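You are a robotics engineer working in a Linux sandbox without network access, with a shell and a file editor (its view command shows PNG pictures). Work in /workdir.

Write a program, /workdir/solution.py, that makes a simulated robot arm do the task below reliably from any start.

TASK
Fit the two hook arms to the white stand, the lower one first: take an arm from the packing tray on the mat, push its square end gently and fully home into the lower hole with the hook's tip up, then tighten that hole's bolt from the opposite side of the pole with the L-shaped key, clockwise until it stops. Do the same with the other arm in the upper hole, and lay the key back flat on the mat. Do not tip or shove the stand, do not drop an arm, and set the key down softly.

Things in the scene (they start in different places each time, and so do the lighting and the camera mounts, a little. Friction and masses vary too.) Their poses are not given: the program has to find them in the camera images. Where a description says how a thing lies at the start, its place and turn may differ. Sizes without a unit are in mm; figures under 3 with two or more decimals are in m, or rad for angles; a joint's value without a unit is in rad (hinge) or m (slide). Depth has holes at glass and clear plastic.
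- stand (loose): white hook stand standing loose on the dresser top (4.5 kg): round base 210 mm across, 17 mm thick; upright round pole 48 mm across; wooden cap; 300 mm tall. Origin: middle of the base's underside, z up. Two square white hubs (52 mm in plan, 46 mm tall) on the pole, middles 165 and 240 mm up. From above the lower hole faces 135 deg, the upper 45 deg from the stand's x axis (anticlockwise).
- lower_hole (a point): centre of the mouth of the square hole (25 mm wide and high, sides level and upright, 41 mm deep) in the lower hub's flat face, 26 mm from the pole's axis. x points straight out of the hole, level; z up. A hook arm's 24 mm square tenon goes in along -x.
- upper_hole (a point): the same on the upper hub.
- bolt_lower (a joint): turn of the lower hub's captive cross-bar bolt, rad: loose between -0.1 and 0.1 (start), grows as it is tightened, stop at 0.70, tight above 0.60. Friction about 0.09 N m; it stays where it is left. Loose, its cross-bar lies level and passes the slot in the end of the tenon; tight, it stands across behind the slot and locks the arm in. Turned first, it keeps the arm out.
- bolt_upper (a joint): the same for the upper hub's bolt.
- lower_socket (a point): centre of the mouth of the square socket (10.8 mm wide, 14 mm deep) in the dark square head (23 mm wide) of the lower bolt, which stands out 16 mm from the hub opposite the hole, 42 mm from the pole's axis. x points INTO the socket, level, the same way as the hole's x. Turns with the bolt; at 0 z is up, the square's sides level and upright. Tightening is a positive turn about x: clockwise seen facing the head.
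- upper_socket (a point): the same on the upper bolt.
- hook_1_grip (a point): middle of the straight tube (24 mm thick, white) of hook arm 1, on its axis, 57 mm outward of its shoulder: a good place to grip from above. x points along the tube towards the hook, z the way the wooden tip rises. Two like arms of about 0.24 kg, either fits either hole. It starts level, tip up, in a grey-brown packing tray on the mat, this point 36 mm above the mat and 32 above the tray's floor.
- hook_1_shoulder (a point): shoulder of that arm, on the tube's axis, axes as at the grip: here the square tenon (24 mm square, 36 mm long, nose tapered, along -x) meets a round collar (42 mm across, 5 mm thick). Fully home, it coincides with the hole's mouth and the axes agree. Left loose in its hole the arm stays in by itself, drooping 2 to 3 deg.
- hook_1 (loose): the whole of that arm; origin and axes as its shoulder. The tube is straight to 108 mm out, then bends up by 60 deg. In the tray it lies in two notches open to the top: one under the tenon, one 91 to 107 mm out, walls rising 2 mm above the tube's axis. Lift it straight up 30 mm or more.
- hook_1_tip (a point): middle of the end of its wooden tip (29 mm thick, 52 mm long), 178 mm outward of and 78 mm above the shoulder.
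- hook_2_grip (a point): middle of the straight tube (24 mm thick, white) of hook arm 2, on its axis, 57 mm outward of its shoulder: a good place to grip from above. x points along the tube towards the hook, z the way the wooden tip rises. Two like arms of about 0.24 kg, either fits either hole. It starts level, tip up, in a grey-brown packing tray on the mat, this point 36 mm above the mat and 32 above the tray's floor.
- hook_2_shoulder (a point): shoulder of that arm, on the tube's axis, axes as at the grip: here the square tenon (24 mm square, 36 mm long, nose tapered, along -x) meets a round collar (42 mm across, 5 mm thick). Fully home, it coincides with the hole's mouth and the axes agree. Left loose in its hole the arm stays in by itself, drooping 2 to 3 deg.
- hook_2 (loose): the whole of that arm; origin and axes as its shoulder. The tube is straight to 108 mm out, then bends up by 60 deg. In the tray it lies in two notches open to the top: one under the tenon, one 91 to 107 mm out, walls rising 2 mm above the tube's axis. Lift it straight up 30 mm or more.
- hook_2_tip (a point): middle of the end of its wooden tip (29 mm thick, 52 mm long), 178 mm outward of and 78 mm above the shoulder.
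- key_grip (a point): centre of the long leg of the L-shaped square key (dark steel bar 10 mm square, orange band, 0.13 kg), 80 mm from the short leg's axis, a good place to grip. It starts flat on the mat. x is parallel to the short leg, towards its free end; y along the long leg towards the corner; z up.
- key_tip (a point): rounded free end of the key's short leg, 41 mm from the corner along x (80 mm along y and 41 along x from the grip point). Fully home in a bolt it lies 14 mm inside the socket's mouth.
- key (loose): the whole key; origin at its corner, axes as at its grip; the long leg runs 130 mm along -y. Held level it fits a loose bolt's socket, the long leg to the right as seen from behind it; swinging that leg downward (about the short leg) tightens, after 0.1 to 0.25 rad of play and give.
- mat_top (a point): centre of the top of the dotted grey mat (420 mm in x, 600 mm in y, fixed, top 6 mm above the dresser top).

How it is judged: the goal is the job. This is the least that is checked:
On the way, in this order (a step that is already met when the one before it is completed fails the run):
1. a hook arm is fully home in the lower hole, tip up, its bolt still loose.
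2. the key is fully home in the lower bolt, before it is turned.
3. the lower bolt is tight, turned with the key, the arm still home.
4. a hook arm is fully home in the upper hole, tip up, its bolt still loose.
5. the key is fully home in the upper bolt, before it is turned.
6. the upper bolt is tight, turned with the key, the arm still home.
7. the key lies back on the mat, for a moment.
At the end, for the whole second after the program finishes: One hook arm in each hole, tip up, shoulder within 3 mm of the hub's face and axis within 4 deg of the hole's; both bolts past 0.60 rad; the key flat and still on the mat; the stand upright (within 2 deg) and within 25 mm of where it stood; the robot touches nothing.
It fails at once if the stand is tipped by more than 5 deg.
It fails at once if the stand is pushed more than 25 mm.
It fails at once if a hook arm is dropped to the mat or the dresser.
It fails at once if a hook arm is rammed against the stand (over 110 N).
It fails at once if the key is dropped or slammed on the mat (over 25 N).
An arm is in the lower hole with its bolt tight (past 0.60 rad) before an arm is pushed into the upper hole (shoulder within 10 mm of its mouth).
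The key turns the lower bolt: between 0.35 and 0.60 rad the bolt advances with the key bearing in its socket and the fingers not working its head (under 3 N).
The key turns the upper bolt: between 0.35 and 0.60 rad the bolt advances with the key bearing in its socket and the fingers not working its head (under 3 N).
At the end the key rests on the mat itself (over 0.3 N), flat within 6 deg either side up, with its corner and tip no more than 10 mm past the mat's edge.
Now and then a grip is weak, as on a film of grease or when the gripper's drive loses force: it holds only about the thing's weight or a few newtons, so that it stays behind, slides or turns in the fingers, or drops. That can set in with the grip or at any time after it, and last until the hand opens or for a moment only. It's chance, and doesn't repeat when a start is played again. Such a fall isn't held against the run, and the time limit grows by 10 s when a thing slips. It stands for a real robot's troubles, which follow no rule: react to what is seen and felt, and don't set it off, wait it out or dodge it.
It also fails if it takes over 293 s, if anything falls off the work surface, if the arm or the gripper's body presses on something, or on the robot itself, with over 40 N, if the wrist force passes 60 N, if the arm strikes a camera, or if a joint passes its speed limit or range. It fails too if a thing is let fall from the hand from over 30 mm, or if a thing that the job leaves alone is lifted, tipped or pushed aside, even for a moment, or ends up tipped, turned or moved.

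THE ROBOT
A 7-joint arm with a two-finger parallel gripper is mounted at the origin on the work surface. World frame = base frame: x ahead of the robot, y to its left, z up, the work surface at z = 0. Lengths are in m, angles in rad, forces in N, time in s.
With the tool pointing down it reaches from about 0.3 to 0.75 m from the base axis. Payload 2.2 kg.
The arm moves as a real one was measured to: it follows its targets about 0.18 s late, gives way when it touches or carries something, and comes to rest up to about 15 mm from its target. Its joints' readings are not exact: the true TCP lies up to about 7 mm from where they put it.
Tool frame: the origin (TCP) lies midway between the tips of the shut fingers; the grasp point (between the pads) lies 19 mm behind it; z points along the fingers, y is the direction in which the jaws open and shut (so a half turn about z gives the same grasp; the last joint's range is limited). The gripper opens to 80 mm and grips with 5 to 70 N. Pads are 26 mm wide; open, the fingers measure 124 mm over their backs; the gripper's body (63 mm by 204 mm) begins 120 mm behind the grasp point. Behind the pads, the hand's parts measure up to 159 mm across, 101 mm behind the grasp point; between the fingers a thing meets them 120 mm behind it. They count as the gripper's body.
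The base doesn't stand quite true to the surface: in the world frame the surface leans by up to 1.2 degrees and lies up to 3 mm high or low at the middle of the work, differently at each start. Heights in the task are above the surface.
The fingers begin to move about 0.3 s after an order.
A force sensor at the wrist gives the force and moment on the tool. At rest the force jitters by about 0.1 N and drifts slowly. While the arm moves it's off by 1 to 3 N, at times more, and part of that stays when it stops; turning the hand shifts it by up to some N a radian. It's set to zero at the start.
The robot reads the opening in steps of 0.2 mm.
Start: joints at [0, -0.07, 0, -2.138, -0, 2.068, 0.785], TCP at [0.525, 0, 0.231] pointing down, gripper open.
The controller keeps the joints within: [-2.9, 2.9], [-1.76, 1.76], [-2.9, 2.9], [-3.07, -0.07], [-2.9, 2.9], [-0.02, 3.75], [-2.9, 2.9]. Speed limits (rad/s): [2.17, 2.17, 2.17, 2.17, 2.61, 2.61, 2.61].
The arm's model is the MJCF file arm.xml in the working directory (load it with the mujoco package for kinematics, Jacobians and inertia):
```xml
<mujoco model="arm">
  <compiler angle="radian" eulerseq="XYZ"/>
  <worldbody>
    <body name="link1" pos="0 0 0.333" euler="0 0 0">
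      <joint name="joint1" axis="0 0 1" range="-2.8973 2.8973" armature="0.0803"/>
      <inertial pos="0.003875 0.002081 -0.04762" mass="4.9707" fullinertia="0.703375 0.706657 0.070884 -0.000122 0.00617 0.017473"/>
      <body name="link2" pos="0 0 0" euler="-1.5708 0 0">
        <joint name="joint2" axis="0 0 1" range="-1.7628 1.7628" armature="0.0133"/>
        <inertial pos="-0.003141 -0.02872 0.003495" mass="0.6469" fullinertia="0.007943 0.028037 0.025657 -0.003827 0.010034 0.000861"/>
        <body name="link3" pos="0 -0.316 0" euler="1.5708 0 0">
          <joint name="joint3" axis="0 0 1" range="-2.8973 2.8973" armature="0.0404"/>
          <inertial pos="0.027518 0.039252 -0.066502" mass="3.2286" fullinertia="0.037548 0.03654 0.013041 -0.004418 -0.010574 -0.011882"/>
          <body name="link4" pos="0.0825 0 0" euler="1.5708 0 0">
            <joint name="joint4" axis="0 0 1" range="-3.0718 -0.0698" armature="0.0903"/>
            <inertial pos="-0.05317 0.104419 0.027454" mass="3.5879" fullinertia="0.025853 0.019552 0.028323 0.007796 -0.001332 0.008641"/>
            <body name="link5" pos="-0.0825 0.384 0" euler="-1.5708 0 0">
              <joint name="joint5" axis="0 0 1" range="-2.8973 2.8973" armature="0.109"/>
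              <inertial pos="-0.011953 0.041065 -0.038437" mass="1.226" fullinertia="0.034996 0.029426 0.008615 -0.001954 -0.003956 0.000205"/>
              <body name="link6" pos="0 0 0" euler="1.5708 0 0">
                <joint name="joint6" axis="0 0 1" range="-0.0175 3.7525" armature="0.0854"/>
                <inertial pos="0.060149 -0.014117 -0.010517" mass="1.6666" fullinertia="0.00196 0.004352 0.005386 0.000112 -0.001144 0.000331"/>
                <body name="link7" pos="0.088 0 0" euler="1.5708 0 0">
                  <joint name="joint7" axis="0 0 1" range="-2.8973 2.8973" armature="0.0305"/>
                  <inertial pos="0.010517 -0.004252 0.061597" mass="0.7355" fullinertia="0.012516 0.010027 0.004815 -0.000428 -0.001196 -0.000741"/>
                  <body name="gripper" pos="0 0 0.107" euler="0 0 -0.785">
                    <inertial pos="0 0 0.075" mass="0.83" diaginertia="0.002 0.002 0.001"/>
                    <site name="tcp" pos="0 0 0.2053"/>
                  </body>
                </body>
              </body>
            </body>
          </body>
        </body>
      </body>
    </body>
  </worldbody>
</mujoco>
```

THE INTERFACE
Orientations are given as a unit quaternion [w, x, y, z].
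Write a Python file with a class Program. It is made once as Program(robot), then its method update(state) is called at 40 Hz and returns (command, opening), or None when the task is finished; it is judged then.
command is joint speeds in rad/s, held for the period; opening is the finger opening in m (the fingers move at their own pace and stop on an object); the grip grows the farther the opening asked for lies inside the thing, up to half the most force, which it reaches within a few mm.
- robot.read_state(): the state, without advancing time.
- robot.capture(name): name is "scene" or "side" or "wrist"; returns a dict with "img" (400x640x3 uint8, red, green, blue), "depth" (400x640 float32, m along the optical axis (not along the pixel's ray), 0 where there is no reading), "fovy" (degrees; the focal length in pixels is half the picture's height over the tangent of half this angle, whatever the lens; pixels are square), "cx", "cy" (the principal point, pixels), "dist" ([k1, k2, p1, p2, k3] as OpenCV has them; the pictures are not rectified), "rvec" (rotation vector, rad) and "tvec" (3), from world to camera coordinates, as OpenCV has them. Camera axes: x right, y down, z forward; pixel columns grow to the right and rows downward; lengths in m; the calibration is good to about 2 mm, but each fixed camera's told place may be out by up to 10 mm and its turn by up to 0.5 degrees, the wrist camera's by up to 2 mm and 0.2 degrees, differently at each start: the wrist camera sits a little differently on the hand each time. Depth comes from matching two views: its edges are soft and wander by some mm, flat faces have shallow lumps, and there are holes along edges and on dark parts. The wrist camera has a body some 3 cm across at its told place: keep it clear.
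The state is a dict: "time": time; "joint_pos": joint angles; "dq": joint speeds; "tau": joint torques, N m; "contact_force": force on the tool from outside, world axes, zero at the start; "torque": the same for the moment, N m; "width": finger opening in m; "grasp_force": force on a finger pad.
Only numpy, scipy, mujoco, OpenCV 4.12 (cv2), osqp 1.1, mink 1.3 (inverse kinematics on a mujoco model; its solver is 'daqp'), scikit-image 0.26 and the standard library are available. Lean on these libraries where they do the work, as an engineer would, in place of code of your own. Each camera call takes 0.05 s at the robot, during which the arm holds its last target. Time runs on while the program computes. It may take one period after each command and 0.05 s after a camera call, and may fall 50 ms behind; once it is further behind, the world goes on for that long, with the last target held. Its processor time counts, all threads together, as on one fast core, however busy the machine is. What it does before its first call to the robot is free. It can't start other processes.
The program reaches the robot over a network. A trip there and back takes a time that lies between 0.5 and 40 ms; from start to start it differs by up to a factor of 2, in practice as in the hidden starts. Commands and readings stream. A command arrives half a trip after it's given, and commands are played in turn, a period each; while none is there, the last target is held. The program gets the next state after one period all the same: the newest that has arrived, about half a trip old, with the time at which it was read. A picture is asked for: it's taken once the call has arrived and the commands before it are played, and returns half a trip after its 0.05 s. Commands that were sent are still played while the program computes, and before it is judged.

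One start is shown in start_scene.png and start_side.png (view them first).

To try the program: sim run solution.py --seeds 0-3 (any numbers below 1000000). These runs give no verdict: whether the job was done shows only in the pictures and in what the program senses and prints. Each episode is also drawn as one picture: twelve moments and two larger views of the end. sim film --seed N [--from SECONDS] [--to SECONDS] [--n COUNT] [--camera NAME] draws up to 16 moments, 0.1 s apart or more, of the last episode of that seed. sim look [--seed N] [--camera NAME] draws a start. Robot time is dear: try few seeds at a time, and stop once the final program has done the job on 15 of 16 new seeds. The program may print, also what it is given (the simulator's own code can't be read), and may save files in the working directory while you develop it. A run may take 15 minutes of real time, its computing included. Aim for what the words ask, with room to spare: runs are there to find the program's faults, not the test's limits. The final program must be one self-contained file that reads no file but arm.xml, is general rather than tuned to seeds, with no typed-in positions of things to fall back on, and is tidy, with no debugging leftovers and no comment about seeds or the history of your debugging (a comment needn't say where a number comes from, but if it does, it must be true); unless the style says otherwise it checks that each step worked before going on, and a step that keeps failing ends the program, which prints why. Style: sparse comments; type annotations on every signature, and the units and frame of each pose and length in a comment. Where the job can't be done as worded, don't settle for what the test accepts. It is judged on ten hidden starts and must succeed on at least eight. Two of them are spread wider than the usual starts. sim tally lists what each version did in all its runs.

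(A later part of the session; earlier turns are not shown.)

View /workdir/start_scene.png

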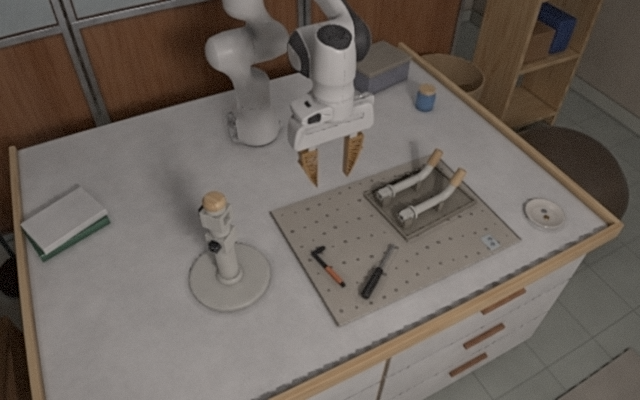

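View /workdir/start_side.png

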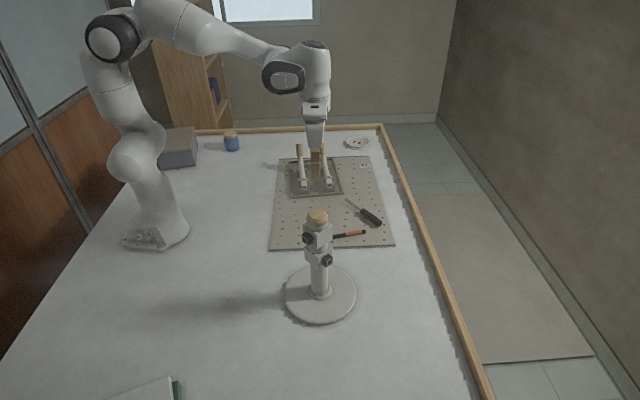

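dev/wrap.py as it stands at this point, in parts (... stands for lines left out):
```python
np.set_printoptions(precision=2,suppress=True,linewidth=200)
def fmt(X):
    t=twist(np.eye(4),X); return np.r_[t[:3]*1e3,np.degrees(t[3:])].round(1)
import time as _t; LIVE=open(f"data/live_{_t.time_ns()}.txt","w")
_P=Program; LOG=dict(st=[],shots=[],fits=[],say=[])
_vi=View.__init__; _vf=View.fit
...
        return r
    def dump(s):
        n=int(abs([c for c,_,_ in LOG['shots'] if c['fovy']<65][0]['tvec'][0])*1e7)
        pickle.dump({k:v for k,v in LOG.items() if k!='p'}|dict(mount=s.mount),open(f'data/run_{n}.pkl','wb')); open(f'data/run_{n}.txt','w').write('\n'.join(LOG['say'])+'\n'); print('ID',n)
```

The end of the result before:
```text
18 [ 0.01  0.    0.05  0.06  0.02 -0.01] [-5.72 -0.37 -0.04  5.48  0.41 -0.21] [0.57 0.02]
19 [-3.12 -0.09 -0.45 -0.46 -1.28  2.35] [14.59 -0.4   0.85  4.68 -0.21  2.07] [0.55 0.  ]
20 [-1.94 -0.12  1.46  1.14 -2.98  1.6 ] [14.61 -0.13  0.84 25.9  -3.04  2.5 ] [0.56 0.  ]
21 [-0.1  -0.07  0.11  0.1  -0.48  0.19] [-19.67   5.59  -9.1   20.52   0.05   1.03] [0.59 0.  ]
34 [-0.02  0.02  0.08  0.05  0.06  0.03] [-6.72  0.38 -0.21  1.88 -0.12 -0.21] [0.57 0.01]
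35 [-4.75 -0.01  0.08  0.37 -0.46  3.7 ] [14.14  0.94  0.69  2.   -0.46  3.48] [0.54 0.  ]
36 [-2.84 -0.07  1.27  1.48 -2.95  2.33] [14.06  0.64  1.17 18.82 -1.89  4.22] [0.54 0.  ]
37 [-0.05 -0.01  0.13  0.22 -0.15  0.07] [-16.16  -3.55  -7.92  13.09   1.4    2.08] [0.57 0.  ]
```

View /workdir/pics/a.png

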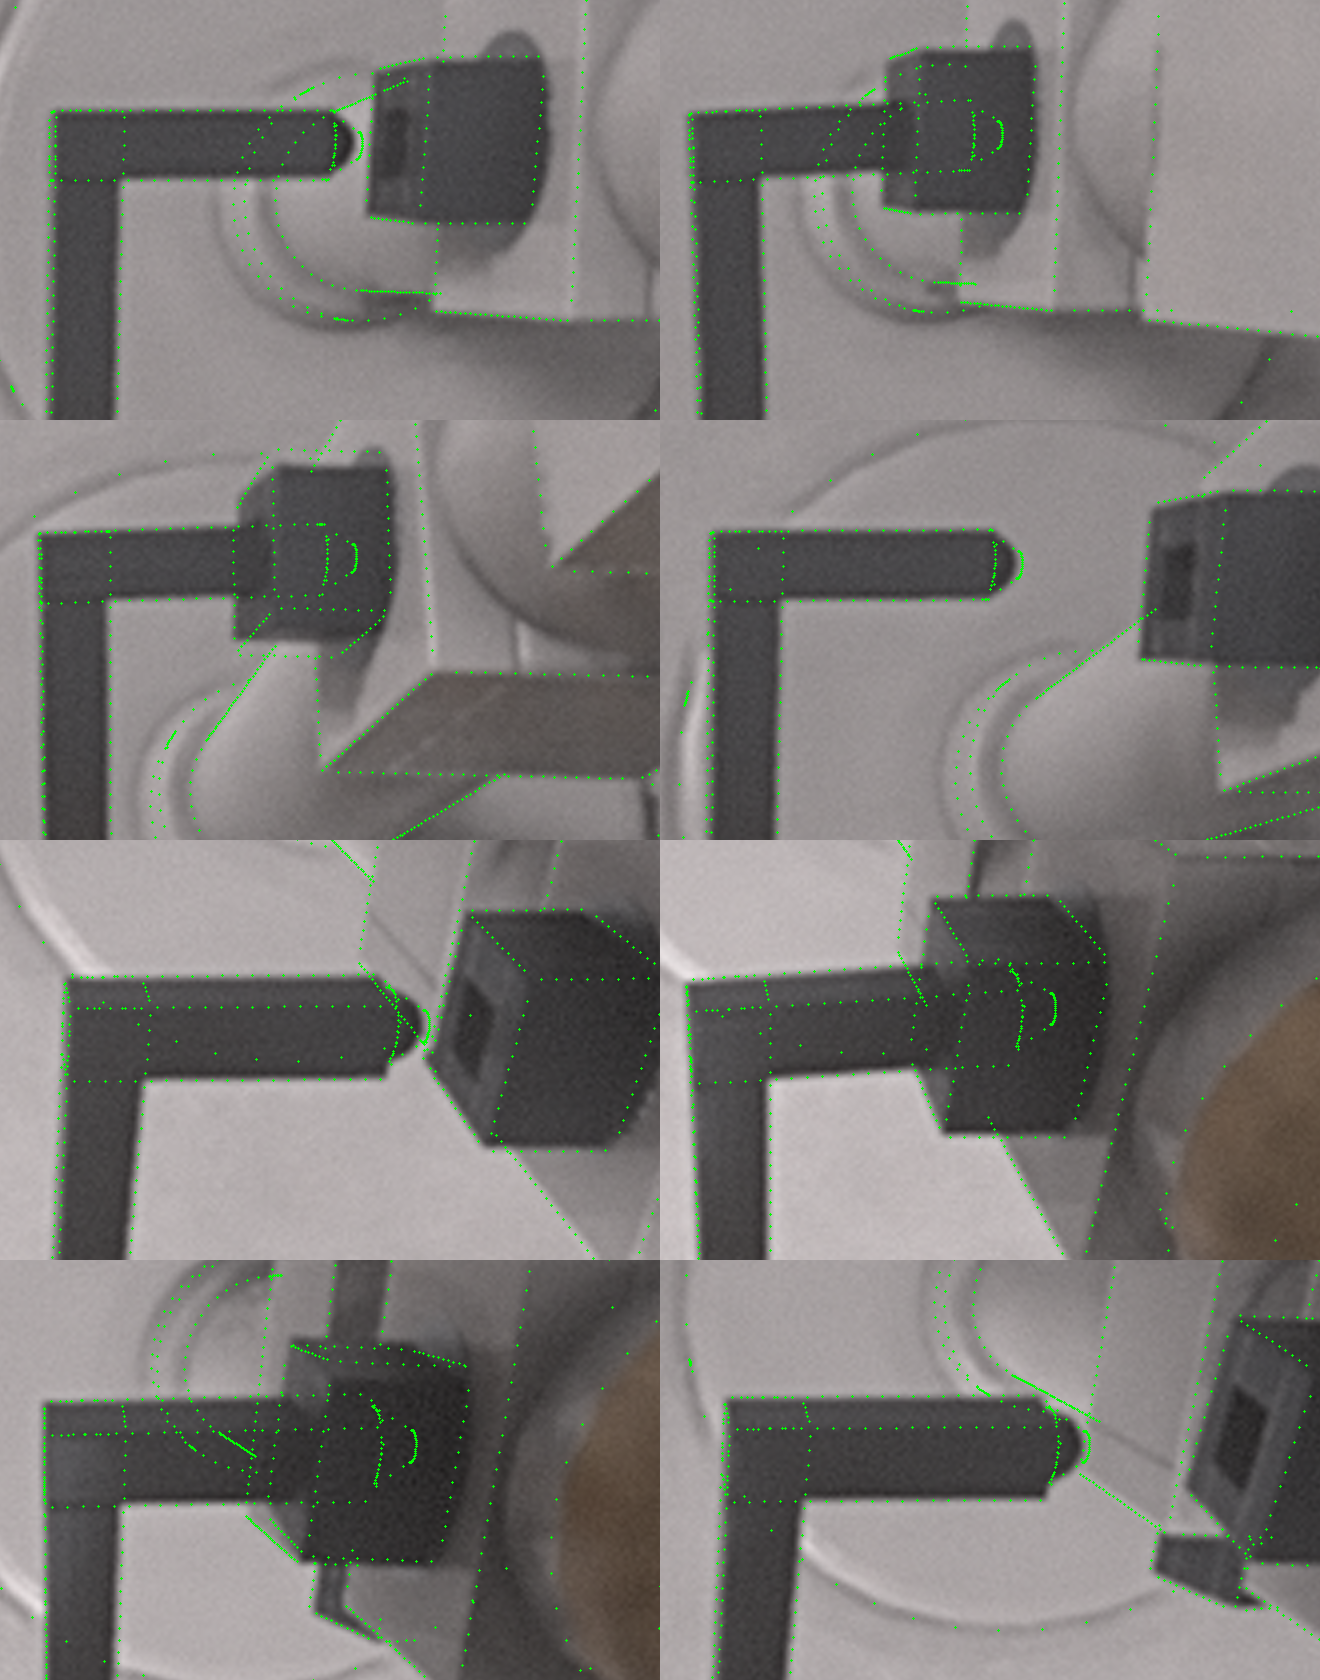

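```bash
cd /workdir; cat > src/d_task.py <<'E'
TOP = 0.385  # m, world height at which the fingers pass over the stand and its hooks
DOWN = pose(turn=(np.pi, 0, 0))  # turns a frame with z up into a tool frame
PINCH = (0, 0, -0.004)  # m, tool frame: where the fingertips hold the key
HOOK_GRIP = np.array([0.060, 0, 0])  # m, hook frame
HOOK_WOOD = np.array([0.165, 0, 0.0555])  # m, hook frame: middle of the wooden tip
KEY_BAND = np.array([0, -0.086, 0])  # m, key frame: middle of the orange band
KEY_END = np.array([0, -0.130, 0])  # m, key frame: free end of the long leg
TENON, KEY_LEG, SOCKET_DEPTH = 0.036, 0.041, 0.014  # m
BOLT_STOP, BOLT_TIGHT, KEY_PLAY = 0.70, 0.65, 0.2  # rad
HOOK_WEIGHT, KEY_WEIGHT = 2.35, 1.28  # N
# Spreads of a pose (m and rad, its own axes): lying level, and lying any way.
LEVEL = (0.02, 0.02, 0.02, 0.01, 0.01, 0.2)
ANY_WAY = (0.02, 0.02, 0.02, 0.2, 0.2, 0.2)
UNFIT = 3.0  # cost from which a grasp will not do


def about_x(angle: float) -> Pose:
    return pose(turn=(angle, 0, 0))


def raised(a: Pose, height: float) -> Pose:
    """The pose a, height (m) higher in the world."""
    return pose((0, 0, height)) @ a


def hook_grasp(lean: float, roll: float = 0.0) -> Pose:
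    """Tool pose in the hook's frame, the camera on the tenon's side. The hand leans (rad)
    towards the tip and is rolled (rad) about the tube."""
    return (pose(HOOK_GRIP) @ about_x(roll) @ pose(turn=(0, lean, 0)) @ pose(turn=(0, 0, np.pi))
            @ DOWN @ pose((0, 0, 0.019)))


def key_grasp(radius: float, lean: float, flipped: bool = False) -> Pose:
    """Tool pose in the key's frame, radius (m) from the corner, the camera on the corner's
    side. The hand leans (rad) towards the corner."""
    return (pose(turn=(0, np.pi * flipped, 0))
            @ pose((0, -radius, 0.013 * abs(np.sin(lean)) - 0.004), (-lean, 0, 0))
            @ pose(turn=(0, 0, np.pi / 2)) @ DOWN)


def swung(tool: Pose, axis: Pose, angle: float, share: float) -> Pose:
    """The tool once it has swung the key by angle (rad) about the x axis of axis. The hand
    turns by a share of that angle; for the rest the key pivots between the fingertips."""
    carried = axis @ about_x(angle) @ inv(axis) @ tool
    pinch = apply(carried, PINCH)
    return pose(pinch, axis[:3, 0] * (share - 1) * angle) @ pose(-pinch) @ carried


class Scene:
    """Where things are, kept up to date from the cameras."""

    def __init__(self, robot: Any, arm: Arm) -> None:
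        self.robot, self.arm = robot, arm
        view, tool = View(robot.capture("wrist")), arm.tcp
        # The open fingers' inner faces show how far aside the wrist camera really sits.
        x, y, z = apply(inv(tool), view.points[view.valid]).T
        pads = (abs(x) < 0.007) & (abs(z + 0.04) < 0.03)
        middle = np.mean([np.median(y[pads & (abs(y - side * arm.state["width"]) < 0.008)])
                          for side in (0.5, -0.5)])
        self.camera_shift = -middle * tool[:3, 1] @ view.camera[:3, :3]  # m, camera frame
        self.mount = inv(tool) @ view.camera @ pose(self.camera_shift)  # camera, tool frame
        self.surface = find_surface(view)
        self.bolts = [0.0, 0.0]  # rad
        self.stand_shape = stand_shape(self.bolts)
        self.stand = self.level_at(self.find_cap()) @ pose((0, 0, -0.295))
        self.fitted = 0  # number of hooks in their holes
        self.hooks: list[Pose] = []  # those that lie about
        self.cradles: list[Pose] = []  # of a hook in each of the tray's places
        self.load: Shape | None = None
        self.held = np.eye(4)  # the load in the tool frame

    def look(self) -> View:
        view = View(self.robot.capture("wrist"), self.camera_shift)
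        view.mask_fingers(self.tool_in(view), self.arm.state["width"])
        return view

    def tool_in(self, view: View) -> Pose:
        return view.camera @ inv(self.mount)

    def level_at(self, point: Array, yaw: float = 0.0) -> Pose:
        """A frame parallel to the dresser top at a world point (m), turned by yaw (rad)."""
        return self.surface @ pose(apply(inv(self.surface), point), (0, 0, yaw))

    def height(self, point: Array) -> float:
        """Height (m) of a world point above the dresser top."""
        return apply(inv(self.surface), point)[2]

    def hole(self, hub: int) -> Pose:
        return self.stand @ HUBS[hub] @ HOLE

    def socket(self, hub: int) -> Pose:
        """The socket's mouth, as if its bolt were at zero."""
        return self.stand @ HUBS[hub] @ SOCKET

    def obstacles(self, fitted: int | None = None) -> Array:
        """World points (m) on the stand, the hooks out of the hand and the tray's notches."""
        hooks = [*self.hooks, *map(self.hole, range(self.fitted if fitted is None else fitted))]
        notches = [(x, y, 0.002) for x in (-0.03, -0.01, 0.091, 0.107) for y in (-0.018, 0.018)]
        return np.vstack([apply(self.stand, self.stand_shape.skin[::3]),
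                          *(apply(hook, HOOK.skin[::6]) for hook in hooks),
                          *(apply(cradle, notches) for cradle in self.cradles)])

    def find_cap(self) -> Array:
        """World point (m) on the stand's wooden cap, from a fixed camera."""
        for name in ("side", "scene", "side"):
            for spot in View(self.robot.capture(name)).warm_spots():
                if (abs(self.height(spot) - 0.295) < 0.03 and spot[0] > 0 and norm(spot[:2]) < 0.8
                        and norm(spot[:2] - self.arm.tcp[:2, 3]) > 0.11):
                    return spot
        raise Failure("the stand is not in sight")

    def find_stand(self, view: View) -> None:
        """From straight above, the upper bolt's head tells which way the stand is turned."""
        expected = apply(self.stand, (0, 0, 0.3))
        cap = min(view.warm_spots(), key=lambda spot: norm(spot - expected), default=expected)
        if norm(cap - expected) > 0.05:
            raise Failure("the stand's cap is not where it was seen")
        self.stand = pose(cap - expected) @ self.stand
        local = apply(inv(self.level_at(cap)), view.points[view.valid])
        head = local[(abs(local[:, 2] + 0.048) < 0.005)
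                     & (abs(norm(local[:, :2]) - 0.038) < 0.006)]
        if len(head) < 40:
            raise Failure("the upper bolt's head is not in sight")
        x, y, _ = np.median(head, 0)
        guess = self.level_at(cap, np.arctan2(y, x) + 0.75 * np.pi) @ pose((0, 0, -0.3))
        self.stand = view.fit(self.stand_shape, guess, LEVEL, (0, 0, 0.26))

    def track_stand(self, view: View, hub: int) -> None:
        beside = None if self.load is None else (self.load, self.tool_in(view) @ self.held)
        self.stand = view.fit(self.stand_shape, self.stand, (0.005,) * 5 + (0.03,),
                              HUBS[hub][:3, 3], beside=beside)

    def track_bolt(self, view: View, hub: int) -> float:
        """Measure the bolt's turn (rad) from its square head."""
        socket = self.socket(hub)
        guesses = [socket @ about_x(turn) for turn in np.arange(-0.15, 0.85, 0.05)]
        head = view.fit(HEAD, view.best_guesses(HEAD, guesses, 1)[0],
                        (0.001, 0.001, 0.001, 0.2, 0.002, 0.002), gate=0.003,
                        beside=(KEY, self.tool_in(view) @ self.held))
        self.bolts[hub] = offset(socket, head)[3]
        self.stand_shape = stand_shape(self.bolts)
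        return self.bolts[hub]

    def track_load(self, view: View) -> None:
        """Find how the load lies in the fingers, also after it has slid or turned."""
        shape, tool = self.load, self.tool_in(view)
        if self.arm.state["width"] < 0.002:
            self.load = None
            raise Failure("it slipped out of the fingers")
        if shape is HOOK:
            along, rolls = np.array([1, 0, 0]), np.arange(-0.6, 0.7, 0.3)
            spread = (0.005, 0.002, 0.005, 0.05, 0.1, 0.01)
        else:
            along, rolls = np.array([0, 1, 0]), [0.0]
            spread = (0.001, 0.004, 0.003, 0.1, 0.03, 0.02)
        grip = along * apply(inv(self.held), PINCH)
        guesses = [tool @ self.held]
        for wide in (False, True):
            if wide:
                slid = [self.held @ pose(along * slide, along * roll)
                        for slide in np.arange(-0.04, 0.041, 0.008) for roll in rolls]
                pivot = apply(self.held, grip)
                guesses = view.best_guesses(
                    shape, [tool @ pose(pivot, (0, turn, 0)) @ pose(-pivot) @ each
                            for turn in np.arange(-1.7, 1.71, 0.1) for each in slid], 4)
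            for guess in guesses:
                seen = view.fit(shape, guess, spread, grip, 0.01, (self.stand_shape, self.stand))
                confirmed, through = view.support(shape, seen)
                if confirmed > 0.1 and through < 0.1 * confirmed:
                    self.held = inv(tool) @ seen
                    return
        raise Failure("it cannot be made out between the fingers")

    def track_tip(self) -> None:
        """The held tenon looks the same every quarter turn: let the fixed cameras tell."""
        views = [View(self.robot.capture(name)) for name in ("scene", "side")]
        wood = apply(inv(self.arm.tcp), np.vstack([v.points[v.warm() & v.valid] for v in views]))
        wood = wood[abs(wood[:, 0]) > 0.04]
        options = [self.held @ about_x(quarter * np.pi / 2) for quarter in range(4)]
        counts = [np.sum(norm(wood - apply(each, HOOK_WOOD)) < 0.04) for each in options]
        if max(counts) > 10 + 3 * counts[0]:
            self.held = options[np.argmax(counts)]

    def hook_gap(self, view: View, hub: int) -> float | None:
        """Distance (m) from the hub's face to a hook's shoulder, if its collar is in sight."""
        x, y, z = apply(inv(self.hole(hub)), view.points[view.valid]).T
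        collar = (abs(np.hypot(y, z) - 0.020) < 0.002) & (z > 0.008) & (x > 0.002) & (x < 0.06)
        return np.median(x[collar]) - 0.004 if collar.sum() > 40 else None

    def find(self, view: View, shape: Shape) -> list[Pose]:
        """Poses of the hooks or the key that lie in view, found by their wood or orange band."""
        if shape is HOOK:
            mark, radius, usual = HOOK_WOOD, 0.0125, [np.eye(4)]
            unusual = [pose(turn=(0, pitch, 0)) @ about_x(roll) for pitch in (-0.2, 0, 0.2)
                       for roll in (-1.9, -1.55, -1.1, -0.55, 0, 0.55, 1.1, 1.55, 1.9)]
        else:
            mark, radius, usual = KEY_BAND, 0.005, [np.eye(4), pose(turn=(0, np.pi, 0))]
            unusual = [about_x(pitch) @ pose(turn=(0, roll, 0)) for pitch in (-0.3, 0, 0.3)
                       for roll in np.arange(8) * np.pi / 4]
        found = []
        for spot in view.warm_spots():
            if not 0 < self.height(spot) < (0.14 if shape is HOOK else 0.07):
                continue
            if spot[0] < 0.1 or norm(spot[:2]) > 0.85:
                continue
            above = view.without_floor(self.level_at(spot) @ pose((0, 0, -self.height(spot))))
            middle = self.level_at(spot + radius * unit(spot - view.camera[:3, 3]))
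            headings = [middle @ pose(turn=(0, 0, yaw)) for yaw in np.arange(0, 2 * np.pi, 0.08)]
            for attitudes, spread in ((usual, LEVEL), (unusual, ANY_WAY)):
                guesses = [a @ b @ pose(-mark) for a in headings for b in attitudes]
                seen = above.fit(shape, above.best_guesses(shape, guesses, 1)[0], spread, mark)
                confirmed, through = above.support(shape, seen)
                if confirmed > 0.65 and through < 0.1:
                    if all(norm(twist(seen, other)[:3]) > 0.02 for other in found):
                        found.append(seen)
                    break
        return sorted(found, key=lambda each: norm(apply(each, mark)[:2]))

    def free_places(self, view: View, key: Pose) -> list[Pose]:
        """Poses for the key on bare mat with room around them, the nearest to key first."""
        cell, size = 0.005, 400  # m, cells; the grid is centred on the robot's base
        points = view.points[view.valid]
        points = points[norm(points[:, :2]) < 0.95]
        bare = abs(apply(inv(find_surface(view)), points)[:, 2] - MAT) < 0.003
        bare |= KEY.distance(apply(inv(key), points)) < 0.008
        index = np.ravel_multi_index((points[:, :2] / cell + size / 2).astype(int).T, (size, size))
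        votes = np.bincount(index, bare - 0.5, size * size).reshape(size, size)
        room = cell * ndimage.distance_transform_edt(ndimage.uniform_filter(votes, 2) > 0.1)
        outline = apply(key, KEY.skin[::8])[:, :2]
        shifts = sorted(np.mgrid[-6:7, -6:7].reshape(2, -1).T * 0.02, key=norm)
        return [self.level_at(key[:3, 3]) @ pose((*shift, 0)) @ inv(self.level_at(key[:3, 3])) @ key
                for shift in shifts
                if room[tuple(((outline + shift) / cell + size / 2).astype(int).T)].min() > 0.028]


class Planner:
    """Grasps and paths that are within reach and keep clear of the scene."""

    def __init__(self, arm: Arm, scene: Scene) -> None:
        self.arm, self.scene = arm, scene

    def cost(self, tools: Sequence[Pose], obstacles: Array, q: Array | None = None) -> float:
        """How awkward it is to pass through these tool poses in turn."""
        worst = 0.0
        for tool in tools:
            q, miss = self.arm.solve(tool, q)
            tight = max(0.0, 0.022 - self.arm.clearance([q], obstacles))
            worst = max(worst, 400 * miss + (tight / 0.01) ** 2 + 0.15 * q[2] ** 2)
        return worst

    def hook_cost(self, hub: int, grasp: Pose) -> float:
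        """Cost of inserting a hook held with grasp (tool pose in the hook's frame)."""
        hole = self.scene.hole(hub)
        if grasp[2, 2] > -0.6 or grasp[0, 3] < 0.025:
            return np.inf
        return self.cost([hole @ pose((gap, 0, 0)) @ grasp
                          for gap in (self.standoff(grasp) + 0.01, 0)], self.scene.obstacles(hub))

    def standoff(self, grasp: Pose) -> float:
        """Gap (m) between shoulder and hub at which the camera sees the hole past the cap."""
        return max(TENON + 0.008, 0.03 - (grasp @ self.scene.mount)[0, 3])

    def choose_hook_grasp(self, hook: Pose, hub: int) -> Pose:
        """Tool pose in the hook's frame, as near to its upper side as the hand can come."""
        scene = self.scene
        room = scene.height(apply(hook, HOOK_GRIP)) - MAT
        upward = np.arctan2(-hook[2, 1], hook[2, 2])
        slant = 0.78 if room > 0.03 else 0.0
        roll = upward - np.clip(upward, -slant, slant)
        shallow = pose((0, 0, -0.007 * (abs(upward) > 0.3)))
        options = {lean: hook_grasp(lean, roll) @ shallow for lean in np.arange(-0.2, 0.45, 0.1)}
        return options[min(options, key=lambda lean: (
            (abs(lean - 0.35) if room > 0.03 else 30 * abs(lean))
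            + min(self.hook_cost(hub, options[lean]), 2 * UNFIT)
            + self.cost([hook @ options[lean]], scene.obstacles())))]

    def key_seat(self, hub: int, grasp: Pose) -> Pose:
        """Pose of the key fully home, whichever way up grasp (key frame) holds it."""
        return (self.scene.socket(hub) @ pose((SOCKET_DEPTH - KEY_LEG, 0, 0))
                @ about_x(self.scene.bolts[hub] + np.pi * (grasp[0, 1] < 0)))

    def swing_share(self, hub: int, q: Array, angle: float) -> tuple[float, float]:
        """Cost of swinging the key by angle (rad) from q, and the hand's best share in it."""
        tool, socket, obstacles = self.arm.fk(q), self.scene.socket(hub), self.scene.obstacles()
        best = np.inf, 1.0
        for share in (1.0, 0.8, 0.6, 0.4, 0.2):
            if (1 - share) * angle < best[0]:
                tools = [swung(tool, socket, part * angle, share) for part in (0.5, 1.05)]
                best = min(best, ((1 - share) * angle + self.cost(tools, obstacles, q), share))
        return best

    def key_cost(self, hub: int, grasp: Pose) -> float:
        """Cost of tightening a bolt with grasp (tool pose in the key's frame)."""
        seat = self.key_seat(hub, grasp)
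        before = seat @ pose((-0.035, 0, 0)) @ grasp
        cost = self.cost([before, seat @ grasp], self.scene.obstacles())
        if cost > 2 * UNFIT:
            return 2 * cost
        q = self.arm.solve(seat @ grasp, self.arm.solve(before)[0])[0]
        return cost + self.swing_share(hub, q, BOLT_STOP + KEY_PLAY - self.scene.bolts[hub])[0]

    def choose_key_grasp(self, key: Pose, hub: int, fitted: int) -> tuple[Pose, float]:
        """Tool pose in the key's frame and the cost of picking it up past fitted hooks."""
        flipped = key[2, 2] < 0
        options = []
        for radius in (0.072, 0.09):
            for lean in (-0.6, -0.4, -0.2, 0.0) if flipped else (0.0, 0.12, 0.25, 0.4):
                grasp = key_grasp(radius, lean, flipped)
                picking = self.cost([raised(key @ grasp, lift) for lift in (0.04, 0)],
                                    self.scene.obstacles(fitted))
                options.append((picking + self.key_cost(hub, grasp) + 0.7 * abs(lean)
                                + 10 * radius, grasp, picking))
        return min(options, key=lambda option: option[0])[1:]

    def choose_key_place(self, places: Sequence[Pose]) -> Pose:
        """The first place where the hand comes down well clear of both fitted hooks."""
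        obstacles, best, most = self.scene.obstacles(2), places[0], -np.inf
        for place in places[:60]:
            q = self.arm.solve(place @ key_grasp(0.072, 0.25))[0]
            path = [q, *(self.lifted(q, height, 0) for height in (0.06, 0.12, 0.18))]
            room = self.arm.clearance(path, obstacles)
            if room > most:
                best, most = place, room
            if room > 0.04:
                break
        return best

    def lifted(self, q: Array, height: float, aside: float) -> Array:
        """The posture q with the tool at least at a world height (m) and farther from the stand
        by aside (m), leaning if it must."""
        tool = self.arm.fk(q)
        away = aside * unit(tool[:2, 3] - self.scene.stand[:2, 3])
        return self.arm.solve(pose((*away, max(0.0, height - tool[2, 3]))) @ tool, q, 0.03)[0]

    def route(self, goal: Pose) -> list[Array]:
        """Postures that rise, cross over as low as is safe, and come down to a tool pose."""
        arm, scene = self.arm, self.scene
        end, miss = arm.solve(goal)
        if miss > 0.02:
            raise Failure("a pose is out of the arm's reach")
        obstacles = scene.obstacles()
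        tree = cKDTree(obstacles)

        def room(path: Sequence[Array]) -> float:
            least = min(0.03, arm.clearance(path, obstacles))
            if scene.load is not None:
                swept = [apply(arm.fk(q) @ scene.held, scene.load.skin[::12]) for q in path]
                least = min(least, tree.query(swept, distance_upper_bound=0.03)[0].min())
            return least

        def climb(q: Array, height: float, aside: float) -> tuple[list[Array], float]:
            out = self.lifted(q, arm.fk(q)[2, 3] + 0.02, aside) if aside else q
            path = [q, *arm.line(q, out), *arm.line(out, self.lifted(out, height, 0))]
            return path, room(path) - room([q]) + 0.005

        lowest = max(0.15, arm.fk(arm.ref)[2, 3], goal[2, 3])
        best, most = [], -np.inf
        for height in (lowest, *(h for h in (0.22, 0.31, TOP, TOP + 0.07) if h > lowest + 0.01)):
            for aside in (0.0, 0.05, 0.11):
                up, down = (max((climb(q, height, each) for each in {aside, 0.0}),
                                key=lambda leg: min(leg[1], 0) + room(leg[0][-1:]))
                            for q in (arm.ref, end))
                across = arm.line(up[0][-1], down[0][-1])
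                slack = min(up[1], down[1], room(across) - 0.027)
                if slack > most:
                    best, most = [*up[0], *across, *down[0][::-1]], slack
                if slack >= 0:
                    return best
        if most < -0.02:
            raise Failure("there is no clear path")
        return best


class Program:
    def __init__(self, robot: Any) -> None:
        self.robot = robot
        self.arm = Arm(robot)
        self.job = self.run()

    def update(self, state: dict) -> tuple[Array, float] | None:
        self.arm.sense(state)
        try:
            return next(self.job), self.arm.opening
        except StopIteration:
            self.say("done")
        except Failure as failure:
            self.say(f"giving up: {failure}")
        return None

    def say(self, message: str) -> None:
        print(f"{self.arm.state['time']:6.1f} s  {message}")

    def run(self) -> Task:
        self.scene = Scene(self.robot, self.arm)
        self.planner = Planner(self.arm, self.scene)
        yield from self.attempt("finding the parts", self.survey)
        yield from self.attempt("finding the stand", self.survey_stand)
        self.key_place = self.planner.choose_key_place(self.places)
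        if self.planner.choose_key_grasp(self.key, 0, 1)[1] > 1.0:
            yield from self.attempt("moving the key from under the hooks' places", self.move_key)
        for hub, name in enumerate(("lower", "upper")):
            yield from self.attempt(f"fitting the {name} arm", self.fit_hook, hub)
            yield from self.attempt(f"checking that the {name} arm is home", self.seat_hook, hub)
            yield from self.attempt(f"tightening the {name} bolt", self.tighten, hub)
            yield from self.attempt("laying the key back", self.return_key, hub)

    def attempt(self, name: str, step: Callable[..., Task], *args: int) -> Task:
        for _ in range(6):
            try:
                yield from step(*args)
            except Failure as failure:
                reason = failure
                self.say(f"{name}: {failure}")
            else:
                self.say(f"{name}: ok")
                return
        raise Failure(f"{name} keeps failing: {reason}")

    def go(self, goal: Pose) -> Task:
        yield from self.arm.travel(self.planner.route(goal))
        yield from self.arm.wait(0.25)

    def lookouts(self) -> list[Pose]:
        """Tool poses from which the wrist camera sweeps the surface within reach."""
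        return [pose(turn=(0, 0, bearing)) @ pose((radius, 0, TOP - 0.02)) @ DOWN
                for radius, bearing in ((0.45, 0.25), (0.4, -0.25), (0.5, -0.85), (0.58, -0.2),
                                        (0.55, 0.5), (0.3, 0.3), (0.3, -0.7))]

    def search(self, shape: Shape, count: int) -> Task:
        """Look around, the hand empty, until count such things are seen; returns their poses."""
        self.arm.opening, self.arm.payload = 0.08, 0.0
        found: list[Pose] = []
        for lookout in self.lookouts():
            yield from self.go(lookout)
            found += [seen for seen in self.scene.find(self.scene.look(), shape)
                      if all(norm(twist(seen, other)[:3]) > 0.025 for other in found)]
            if len(found) >= count:
                break
        if not found:
            raise Failure("it is nowhere in sight")
        return found

    def survey(self) -> Task:
        scene = self.scene
        scene.hooks = yield from self.search(HOOK, 2)
        scene.cradles = list(scene.hooks)
        self.key: Pose | None = (scene.find(scene.look(), KEY)
                                 or (yield from self.search(KEY, 1)))[0]
        self.places = scene.free_places(scene.look(), self.key) or [self.key]

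    def survey_stand(self) -> Task:
        scene = self.scene
        x, y, _ = apply(scene.stand, (0, 0, 0.3)) - apply(DOWN, scene.mount[:3, 3])
        yield from self.go(pose((x, y, TOP - 0.02)) @ DOWN)
        scene.find_stand(scene.look())

    def grip(self, shape: Shape, at: Pose) -> Task:
        yield from self.arm.fingers(0.0)
        self.scene.load, self.scene.held = shape, inv(self.arm.tcp) @ at
        self.arm.payload = HOOK_WEIGHT if shape is HOOK else KEY_WEIGHT

    def lift(self, height: float) -> Task:
        """Lift the load by height (m) and see how it lies in the fingers."""
        yield from self.arm.move(raised(self.arm.fk(self.arm.ref), height), 0.06)
        yield from self.arm.wait(0.2)
        self.scene.track_load(self.scene.look())

    def let_go(self, opening: float) -> Task:
        """Open the fingers to opening (m) and back out along them."""
        self.scene.load, self.arm.payload = None, 0.0
        yield from self.arm.fingers(opening)
        yield from self.arm.move(self.arm.fk(self.arm.ref) @ pose((0, 0, -0.05)))
        yield from self.arm.wait(0.2)

    def touch_down(self, distance: float, force: float) -> Task:
        """Go down by at most distance (m) until force (N) is felt."""
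        yield from self.arm.settle(0.001)
        self.arm.tare()
        if not (yield from self.arm.press(np.array([0, 0, -1.0]), distance, force, 0.008)):
            raise Failure("there was nothing underneath")

    def observe(self, hub: int) -> View:
        """Find the load and the stand in one picture."""
        view = self.scene.look()
        self.scene.track_stand(view, hub)
        self.scene.track_load(view)
        return view

    def line_up(self, hub: int, place: Callable[[], Pose],
                cost: Callable[[int, Pose], float]) -> Task:
        """Bring the load to a pose at the stand by sight."""
        arm, scene = self.arm, self.scene
        for _ in range(4):
            held = scene.held
            yield from arm.move(place() @ inv(held), 0.06)
            yield from arm.settle(0.0006)
            view = self.observe(hub)
            if norm(offset(held, scene.held)) > 0.05 and cost(hub, inv(scene.held)) > UNFIT:
                raise Failure("it turned in the fingers")
            miss = offset(place(), scene.tool_in(view) @ scene.held)
            if abs(miss[0]) < 0.003 and norm(miss[1:3]) < 0.001 and norm(miss[3:]) < 0.02:
                return
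        if norm(miss[1:3]) > 0.0025 or norm(miss[3:]) > 0.05:
            raise Failure("it could not be lined up")

    def pick_hook(self, hub: int) -> Task:
        arm, scene = self.arm, self.scene
        if len(scene.hooks) < 2 - hub:
            scene.hooks = yield from self.search(HOOK, 2 - hub)
        hook = scene.hooks.pop(0)
        grasp = self.planner.choose_hook_grasp(hook, hub)
        spread = LEVEL if hook[2, 2] > 0.998 else ANY_WAY
        arm.opening = 0.055 if hook[2, 2] > 0.95 else 0.04
        scene.hooks.append(hook)
        try:
            yield from self.go(hook @ grasp @ pose((0, 0, -0.055)))
        finally:
            scene.hooks.pop()
        view = scene.look().without_floor(scene.level_at(hook[:3, 3]) @ pose((0, 0, -0.02)))
        hook = view.fit(HOOK, hook, spread, HOOK_GRIP, 0.016)
        confirmed, through = view.support(HOOK, hook)
        if confirmed < 0.3 or through > 0.1:
            raise Failure("the arm is not where it was seen")
        yield from arm.move(hook @ grasp, 0.08)
        yield from arm.settle(0.0008)
        yield from self.grip(HOOK, hook)
        yield from self.lift(0.045)

    def cradle_hook(self) -> Task:
        """Put the held hook into a free place in the tray, as upright as the hand allows."""
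        arm, scene = self.arm, self.scene
        cradle = max(scene.cradles, key=lambda each: min(
            (norm(twist(each, hook)[:3]) for hook in scene.hooks), default=0))
        rolls = [cradle @ about_x(quarter * np.pi / 2) for quarter in (0, 1, -1)]
        place = next((each for each in rolls if (each @ inv(scene.held))[2, 2] < -0.6), None)
        if place is None:
            raise Failure("the arm hangs upside down in the fingers")
        yield from self.go(raised(place, 0.045) @ inv(scene.held))
        scene.track_load(scene.look())
        yield from arm.move(raised(place, 0.02) @ inv(scene.held), 0.06)
        yield from arm.settle(0.0008)
        arm.tare()
        yield from arm.press(np.array([0, 0, -1.0]), 0.03, 4.0, 0.012, 0.003)
        scene.hooks.insert(0, arm.tcp @ scene.held)
        yield from arm.ease(2.5)
        yield from self.let_go(0.04)

    def push_hook(self, hub: int, gap: float) -> Task:
        """Push the held hook, its shoulder gap (m) from the hub, until it stops."""
        self.arm.tare()
        yield from self.arm.press(-self.scene.hole(hub)[:3, 0], gap + 0.006, 8.0, 0.016, 0.002)
        yield from self.arm.ease(2.0)

    def fit_hook(self, hub: int) -> Task:
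        arm, scene, planner = self.arm, self.scene, self.planner
        if scene.load is None:
            yield from self.pick_hook(hub)
        else:
            scene.track_load(scene.look())
        scene.track_tip()
        if planner.hook_cost(hub, inv(scene.held)) > UNFIT:
            yield from self.cradle_hook()
            raise Failure("the arm needs a better grip")
        standoff = planner.standoff(inv(scene.held))
        yield from self.go(scene.hole(hub) @ pose((max(standoff, 0.066), 0, 0)) @ inv(scene.held))
        self.observe(hub)
        scene.track_tip()
        if planner.hook_cost(hub, inv(scene.held)) > 2 * UNFIT:
            raise Failure("the arm turned in the fingers")
        yield from self.line_up(hub, lambda: scene.hole(hub) @ pose((standoff, 0, 0)),
                                planner.hook_cost)
        yield from self.push_hook(hub, standoff)
        gap = max(offset(scene.hole(hub), arm.tcp @ scene.held)[0],
                  scene.hook_gap(scene.look(), hub) or 0.0)
        if gap > 0.008 or arm.state["width"] < 0.01:
            yield from arm.press(scene.hole(hub)[:3, 0], 0.06 - gap, 10.0, 0.02, 0.002)
            yield from arm.wait(0.3)
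            raise Failure(f"the arm stopped {gap * 1e3:.0f} mm short")
        self.last_grasp = inv(scene.held)  # tool pose in the hook's frame
        yield from self.let_go(0.055)
        scene.fitted = hub + 1

    def seat_hook(self, hub: int) -> Task:
        """See that the loose hook is home; if not, grip it anew and push again."""
        arm, scene = self.arm, self.scene
        outward = 0.035 - offset(scene.hole(hub), arm.tcp @ scene.mount)[0]
        if outward > 0.005:
            yield from arm.move(pose(scene.hole(hub)[:3, 0] * outward) @ arm.fk(arm.ref))
            yield from arm.wait(0.25)
        view = scene.look()
        scene.track_stand(view, hub)
        guess = scene.hole(hub) @ pose((scene.hook_gap(view, hub) or 0.0, 0, 0), (0, 0.04, 0))
        hook = view.fit(HOOK, guess, (0.005, 0.001, 0.001, 0.02, 0.05, 0.02), gate=0.006)
        confirmed, through = view.support(HOOK, hook)
        if confirmed < 0.15 or through > 0.1:
            raise Failure("the arm is not in its hole")
        gap = offset(scene.hole(hub), hook)[0]
        if gap > 0.0025:
            yield from arm.move(hook @ self.last_grasp @ pose((0, 0, -0.05)))
            yield from arm.move(hook @ self.last_grasp, 0.08)
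            yield from arm.settle(0.0008)
            yield from self.grip(HOOK, hook)
            yield from arm.move(scene.hole(hub) @ pose((gap, 0, 0)) @ inv(scene.held), 0.01)
            yield from arm.wait(0.25)
            yield from self.push_hook(hub, gap)
            yield from self.let_go(0.055)
            raise Failure(f"it stood {gap * 1e3:.1f} mm out")

    def pick_key(self, hub: int) -> Task:
        arm, scene = self.arm, self.scene
        key = self.key if self.key is not None else (yield from self.search(KEY, 1))[0]
        self.key = None
        grasp = self.planner.choose_key_grasp(key, hub, scene.fitted)[0]
        arm.opening = 0.035
        yield from self.go(raised(key @ grasp, 0.04))
        key = self.see_key(key)
        yield from arm.move(raised(key @ grasp, 0.004), 0.08)
        yield from self.touch_down(0.025, 2.5)
        yield from arm.ease()
        yield from arm.move(raised(arm.tcp, 0.0005))
        yield from self.grip(KEY, key)
        yield from self.lift(0.035)

    def see_key(self, guess: Pose) -> Pose:
        """Pose of the key that lies under the hand."""
        view = self.scene.look().without_floor(self.scene.level_at(apply(guess, KEY_BAND)))
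        near = [guess @ pose((x, y, 0), (0, 0, yaw)) for yaw in (-0.1, 0, 0.1)
                for x in np.arange(-0.016, 0.017, 0.004) for y in np.arange(-0.016, 0.017, 0.004)]
        key = view.fit(KEY, view.best_guesses(KEY, near, 1)[0], (0.02, 0.02, 0.02, 0.03, 0.03, 0.2),
                       KEY_BAND)
        confirmed, through = view.support(KEY, key)
        if confirmed < 0.5 or through > 0.12:
            raise Failure("the key is not where it was expected")
        return key

    def lay_key(self) -> Task:
        """Set the held key down. If it hangs askew, its lower end lands first and it is tipped
        flat about that end."""
        arm, scene = self.arm, self.scene

        def plan() -> tuple[Pose, Pose, float]:
            flat = self.key_place
            if scene.held[1, 0] < 0:
                flat = flat @ pose((KEY_LEG - 0.005, 0, 0), (0, np.pi, 0))
            tool = flat @ inv(scene.held)
            lean = np.arctan2(-tool[2, 0], -tool[2, 2])
            excess = (lean - np.clip(lean, -0.5, 0.45)) * np.sign(scene.held[1, 0])
            end = flat @ pose(KEY_END if lean > 0 else (0, 0, 0))
            return swung(tool, end, excess, 1.0), end, excess

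        yield from self.go(raised(plan()[0], 0.04))
        scene.track_load(scene.look())
        tool, end, excess = plan()
        yield from arm.move(raised(tool, 0.007), 0.06)
        yield from self.touch_down(0.02, 2.0 if excess else 3.0)
        if excess:
            end = pose(twist(tool, arm.tcp)[:3]) @ end
            tool, path = arm.tcp, [arm.ref]
            for part in np.linspace(0, max(0.0, 1 - 0.06 / abs(excess)), 15):
                path.append(arm.follow(swung(tool, end, -part * excess, 0.0), path[-1]))
            yield from arm.travel(path, 0.025)
            yield from arm.press(np.array([0, 0, -1.0]), 0.015, 8.0, 0.008)
        yield from arm.ease()
        key = end @ pose(-KEY_END) if norm(twist(end, self.key_place)[:3]) > 0.09 else end
        yield from self.let_go(0.035)
        self.key = self.see_key(key)

    def move_key(self) -> Task:
        if self.scene.load is None:
            yield from self.pick_key(0)
        yield from self.lay_key()

    def return_key(self, hub: int) -> Task:
        if self.scene.load is None:
            yield from self.pick_key(hub)
        self.scene.track_load(self.scene.look())
        yield from self.lay_key()
        miss = offset(self.key_place, self.key)
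        if norm(miss[:2]) > 0.05 or abs(self.key[:3, 2] @ self.key_place[:3, 2]) < np.cos(0.07):
            raise Failure("the key does not lie flat in its place")

    def tighten(self, hub: int) -> Task:
        arm, scene, planner = self.arm, self.scene, self.planner

        def before(gap: float) -> Pose:
            return planner.key_seat(hub, inv(scene.held)) @ pose((-SOCKET_DEPTH - gap, 0, 0))

        if scene.load is None:
            yield from self.pick_key(hub)
        else:
            scene.track_load(scene.look())
        if planner.key_cost(hub, inv(scene.held)) > UNFIT:
            yield from self.lay_key()
            raise Failure("the key needs a better grip")
        yield from self.go(before(0.024) @ inv(scene.held))
        scene.track_bolt(self.observe(hub), hub)
        if planner.key_cost(hub, inv(scene.held)) > 2 * UNFIT:
            raise Failure("the key turned in the fingers")
        yield from self.line_up(hub, lambda: before(0.006), planner.key_cost)
        arm.tare()
        try:
            yield from self.turn_bolt(hub)
        except Failure:
            yield from self.withdraw_key(hub)
            raise
        yield from self.withdraw_key(hub)

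    def key_depth(self, hub: int) -> float:
        """How far (m) the held key's tip is inside the socket's mouth."""
        return apply(inv(self.scene.socket(hub)) @ self.arm.tcp @ self.scene.held,
                     (KEY_LEG, 0, 0))[0]

    def turn_bolt(self, hub: int) -> Task:
        """Push the lined-up key home and swing it until the bolt is at its stop."""
        arm, scene = self.arm, self.scene
        yield from arm.press(scene.socket(hub)[:3, 0], 0.028, 4.0, 0.01, 0.002)
        yield from arm.ease(2.5)
        scene.track_bolt(self.observe(hub), hub)
        if self.key_depth(hub) < SOCKET_DEPTH - 0.0012:
            raise Failure(f"the key went only {self.key_depth(hub) * 1e3:.0f} mm in")
        for _ in range(3):
            tool, socket = arm.fk(arm.ref), scene.socket(hub)
            lead = offset(self.planner.key_seat(hub, inv(scene.held)), tool @ scene.held)[3]
            angle = max(BOLT_STOP + KEY_PLAY - scene.bolts[hub] - lead, 0.08)
            share = self.planner.swing_share(hub, arm.ref, angle)[1]
            for turn in np.arange(0, angle, 0.28 * DT):
                if norm(arm.force) > 11.0:
                    break
                yield arm.step(arm.follow(swung(tool, socket, turn, share), arm.ref))
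            yield from arm.settle(0.001, 0.4)
            if scene.track_bolt(self.observe(hub), hub) > BOLT_STOP - 0.025:
                return
        if scene.bolts[hub] < BOLT_TIGHT:
            raise Failure(f"the bolt stopped at {scene.bolts[hub]:.2f} rad")

    def withdraw_key(self, hub: int) -> Task:
        """Swing the key back into its play, then pull it out."""
        arm, scene = self.arm, self.scene
        socket = scene.socket(hub)
        if scene.load is not None:
            lead = offset(self.planner.key_seat(hub, inv(scene.held)), arm.tcp @ scene.held)[3]
            if lead > 0.06:
                yield from arm.move(swung(arm.tcp, socket, 0.04 - min(lead, 0.25), 1.0), 0.03)
        yield from arm.press(-socket[:3, 0], 0.036, 9.0, 0.025, 0.001)
        yield from arm.wait(0.3)
E
python - <<'E'
s=open('/workdir/src/c_vision.py').read()
a=s.index('    def mask_floor'); b=s.index('    def project(')
s=s[:a]+'''    def without_floor(self, near: Pose) -> View:
        """This view less the level face that lies round the level frame near."""
        local, view = apply(inv(near), self.points), copy(self)
        patch = local[self.valid & (norm(local[..., :2]) < 0.09) & (abs(local[..., 2]) < 0.04)]
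        if len(patch) > 200:
            patch = patch[::1 + len(patch) // 2000]
            rows, heights = np.c_[patch[:, :2], np.ones(len(patch))], patch[:, 2]
            counts, levels = np.histogram(heights, np.arange(-0.04, 0.04, 0.002))
            plane = least_squares(lambda p: (rows @ p - heights) / 0.001,
                                  (0, 0, levels[counts.argmax()] + 0.001), loss="arctan").x
            view.valid = self.valid & (local @ np.r_[-plane[:2], 1] > plane[2] + 0.006)
        return view

'''+s[b:]
s=s.replace("        return np.mean(abs(read - depth) < tolerance), np.mean(read - depth > tolerance)","        confirmed = (abs(read - depth) < tolerance) & self.sample(self.valid, pixels)\n        return confirmed.mean(), np.mean(read - depth > tolerance)")
open('/workdir/src/c_vision.py','w').write(s)
s=open('/workdir/src/a_base.py').read().replace("from dataclasses","from copy import copy\nfrom dataclasses");open('/workdir/src/a_base.py','w').write(s)
E
cat > dev/wrap.py <<'E'


import pickle, time as _t, os
np.set_printoptions(precision=2,suppress=True,linewidth=200)
def fmt(X):
    t=twist(np.eye(4),X); return np.r_[t[:3]*1e3,np.degrees(t[3:])].round(1)
_P=Program; LOG=dict(st=[],shots=[],fits=[],say=[]); LIVE=open(f"data/live_{_t.time_ns()}.txt","w")
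def note(m):
    LOG['say'].append(f"{LOG['p'].arm.state['time']:6.1f} [{len(LOG['shots'])-1}] {m}"); LIVE.write(LOG["say"][-1]+"\n"); LIVE.flush()
def hookm(cls,name,f):
    o=getattr(cls,name)
    def w(s,*a,**k):
        pre=getattr(s,'held',None); r=o(s,*a,**k); m=f(s,a,r,pre)
        if m: note('   . '+m)
        return r
    setattr(cls,name,w)
def hookg(cls,name,f):
    o=getattr(cls,name)
    def w(s,*a,**k):
        pre=LOG['p'].arm.tcp; r=yield from o(s,*a,**k); note('   . '+f(s,a,r,pre)); return r
    setattr(cls,name,w)
_vi=View.__init__; _vf=View.fit
def vi(s,shot,shift=(0,0,0)):
    _vi(s,shot,shift); s.n=len(LOG['shots']); LOG['shots'].append((dict(shot,depth=(shot['depth']*1e4).clip(0,65535).astype('u2')),shift,LOG['st'][-1][0] if LOG['st'] else None))
def vf(s,shape,guess,*a,**k):
    X=_vf(s,shape,guess,*a,**k); LOG['fits'].append((s.n,'HOOK' if shape is HOOK else 'KEY' if shape is KEY else 'HEAD' if shape is HEAD else list(LOG['p'].scene.bolts),guess,X)); return X
View.__init__=vi; View.fit=vf
hookm(Scene,'track_load',lambda s,a,r,pre:f"{'SLIP' if norm(offset(pre,s.held)[:3])>.008 or norm(offset(pre,s.held)[3:])>.12 else 'held'} {fmt(inv(pre)@s.held)} {np.round(a[0].support(s.load,s.tool_in(a[0])@s.held),2)} w {s.arm.state['width']*1e3:.1f} g {s.arm.state['grasp_force']:.0f}")
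hookm(Scene,'track_bolt',lambda s,a,r,pre:f"BOLT {r:.3f} key {fmt(inv(s.socket(a[1]))@s.tool_in(a[0])@s.held@pose((.041,0,0)))} F {s.arm.force@s.socket(a[1])[:3,:3]}")
hookm(Scene,'hook_gap',lambda s,a,r,pre:f"collar {r and round(r*1e3,1)} kin {offset(s.hole(a[1]),s.arm.tcp@s.held)[0]*1e3:.1f}")
hookm(Scene,'find',lambda s,a,r,pre:f"find {[fmt(x) for x in r]}")
hookm(Scene,'find_stand',lambda s,a,r,pre:f"STAND {fmt(s.stand)}")
hookm(Planner,'choose_hook_grasp',lambda s,a,r,pre:f"GRASP hook z {r[:3,2]} cost {s.hook_cost(a[1],r):.2f}")
hookm(Planner,'choose_key_grasp',lambda s,a,r,pre:f"GRASP key z {r[0][:3,2]} r {r[0][1,3]:.3f} pick {r[1]:.2f} cost {s.key_cost(a[1],r[0]):.2f}")
hookm(Planner,'choose_key_place',lambda s,a,r,pre:f"place {len(a[0])} {fmt(r)}")
hookm(Planner,'swing_share',lambda s,a,r,pre:a[1] is s.arm.ref and f"SWING {a[2]:.2f} {np.round(r,2)}")
hookm(Planner,'route',lambda s,a,r,pre:f"route top {max(s.arm.fk(q)[2,3] for q in r):.2f} room {s.arm.clearance(r[::2],s.scene.obstacles())*1e3:.0f} q {r[-1]}")
hookg(Arm,'press',lambda s,a,r,pre:f"press {r} {twist(pre,s.tcp)[:3]@a[0]*1e3:.1f} F {s.force@a[0]:.1f} of {norm(s.force):.1f}")
hookg(_P,'seat_hook',lambda s,a,r,pre:f"SEAT {fmt(inv(s.scene.hole(a[0]))@LOG['fits'][-1][-1])}")
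hookg(_P,'lay_key',lambda s,a,r,pre:f"LAID {fmt(inv(s.key_place)@s.key)}")
class Program(_P):
    def say(s,m): note(m)
    def update(s,st):
        LOG['p']=s
        try: r=super().update(st)
        except Exception:
            import traceback; s.say(traceback.format_exc()); r=None
        LOG['st'].append((st,s.arm.ref,s.arm.target,s.arm.bias,s.arm.zero,s.arm.opening))
        weak=hasattr(s,'scene') and s.scene.load is not None and st['grasp_force']<20
        if weak!=getattr(s,'_w',False): note(f"   . WEAK {weak} {st['grasp_force']:.1f} w {st['width']*1e3:.1f}")
        s._w=weak
        if st['time']>291: r=None; note('TIMEOUT')
        if r is None: s.dump()
        return FAULT(s,r) if r and 'FAULT' in globals() else r
    def dump(s):
        n=int(abs([c for c,_,_ in LOG['shots'] if c['fovy']<65][0]['tvec'][0])*1e7)
        pickle.dump({k:v for k,v in LOG.items() if k!='p'}|dict(mount=s.scene.mount),open(f'data/run_{n}.pkl','wb')); open(f'data/run_{n}.txt','w').write('\n'.join(LOG['say'])+'\n'); print('ID',n)
E
sed -i 's|cat solution.py dev/wrap.py|rm -f data/live_*; cat solution.py dev/wrap.py $3|' dev/go.sh; df -h . | tail -1; time dev/go.sh 4-5
```

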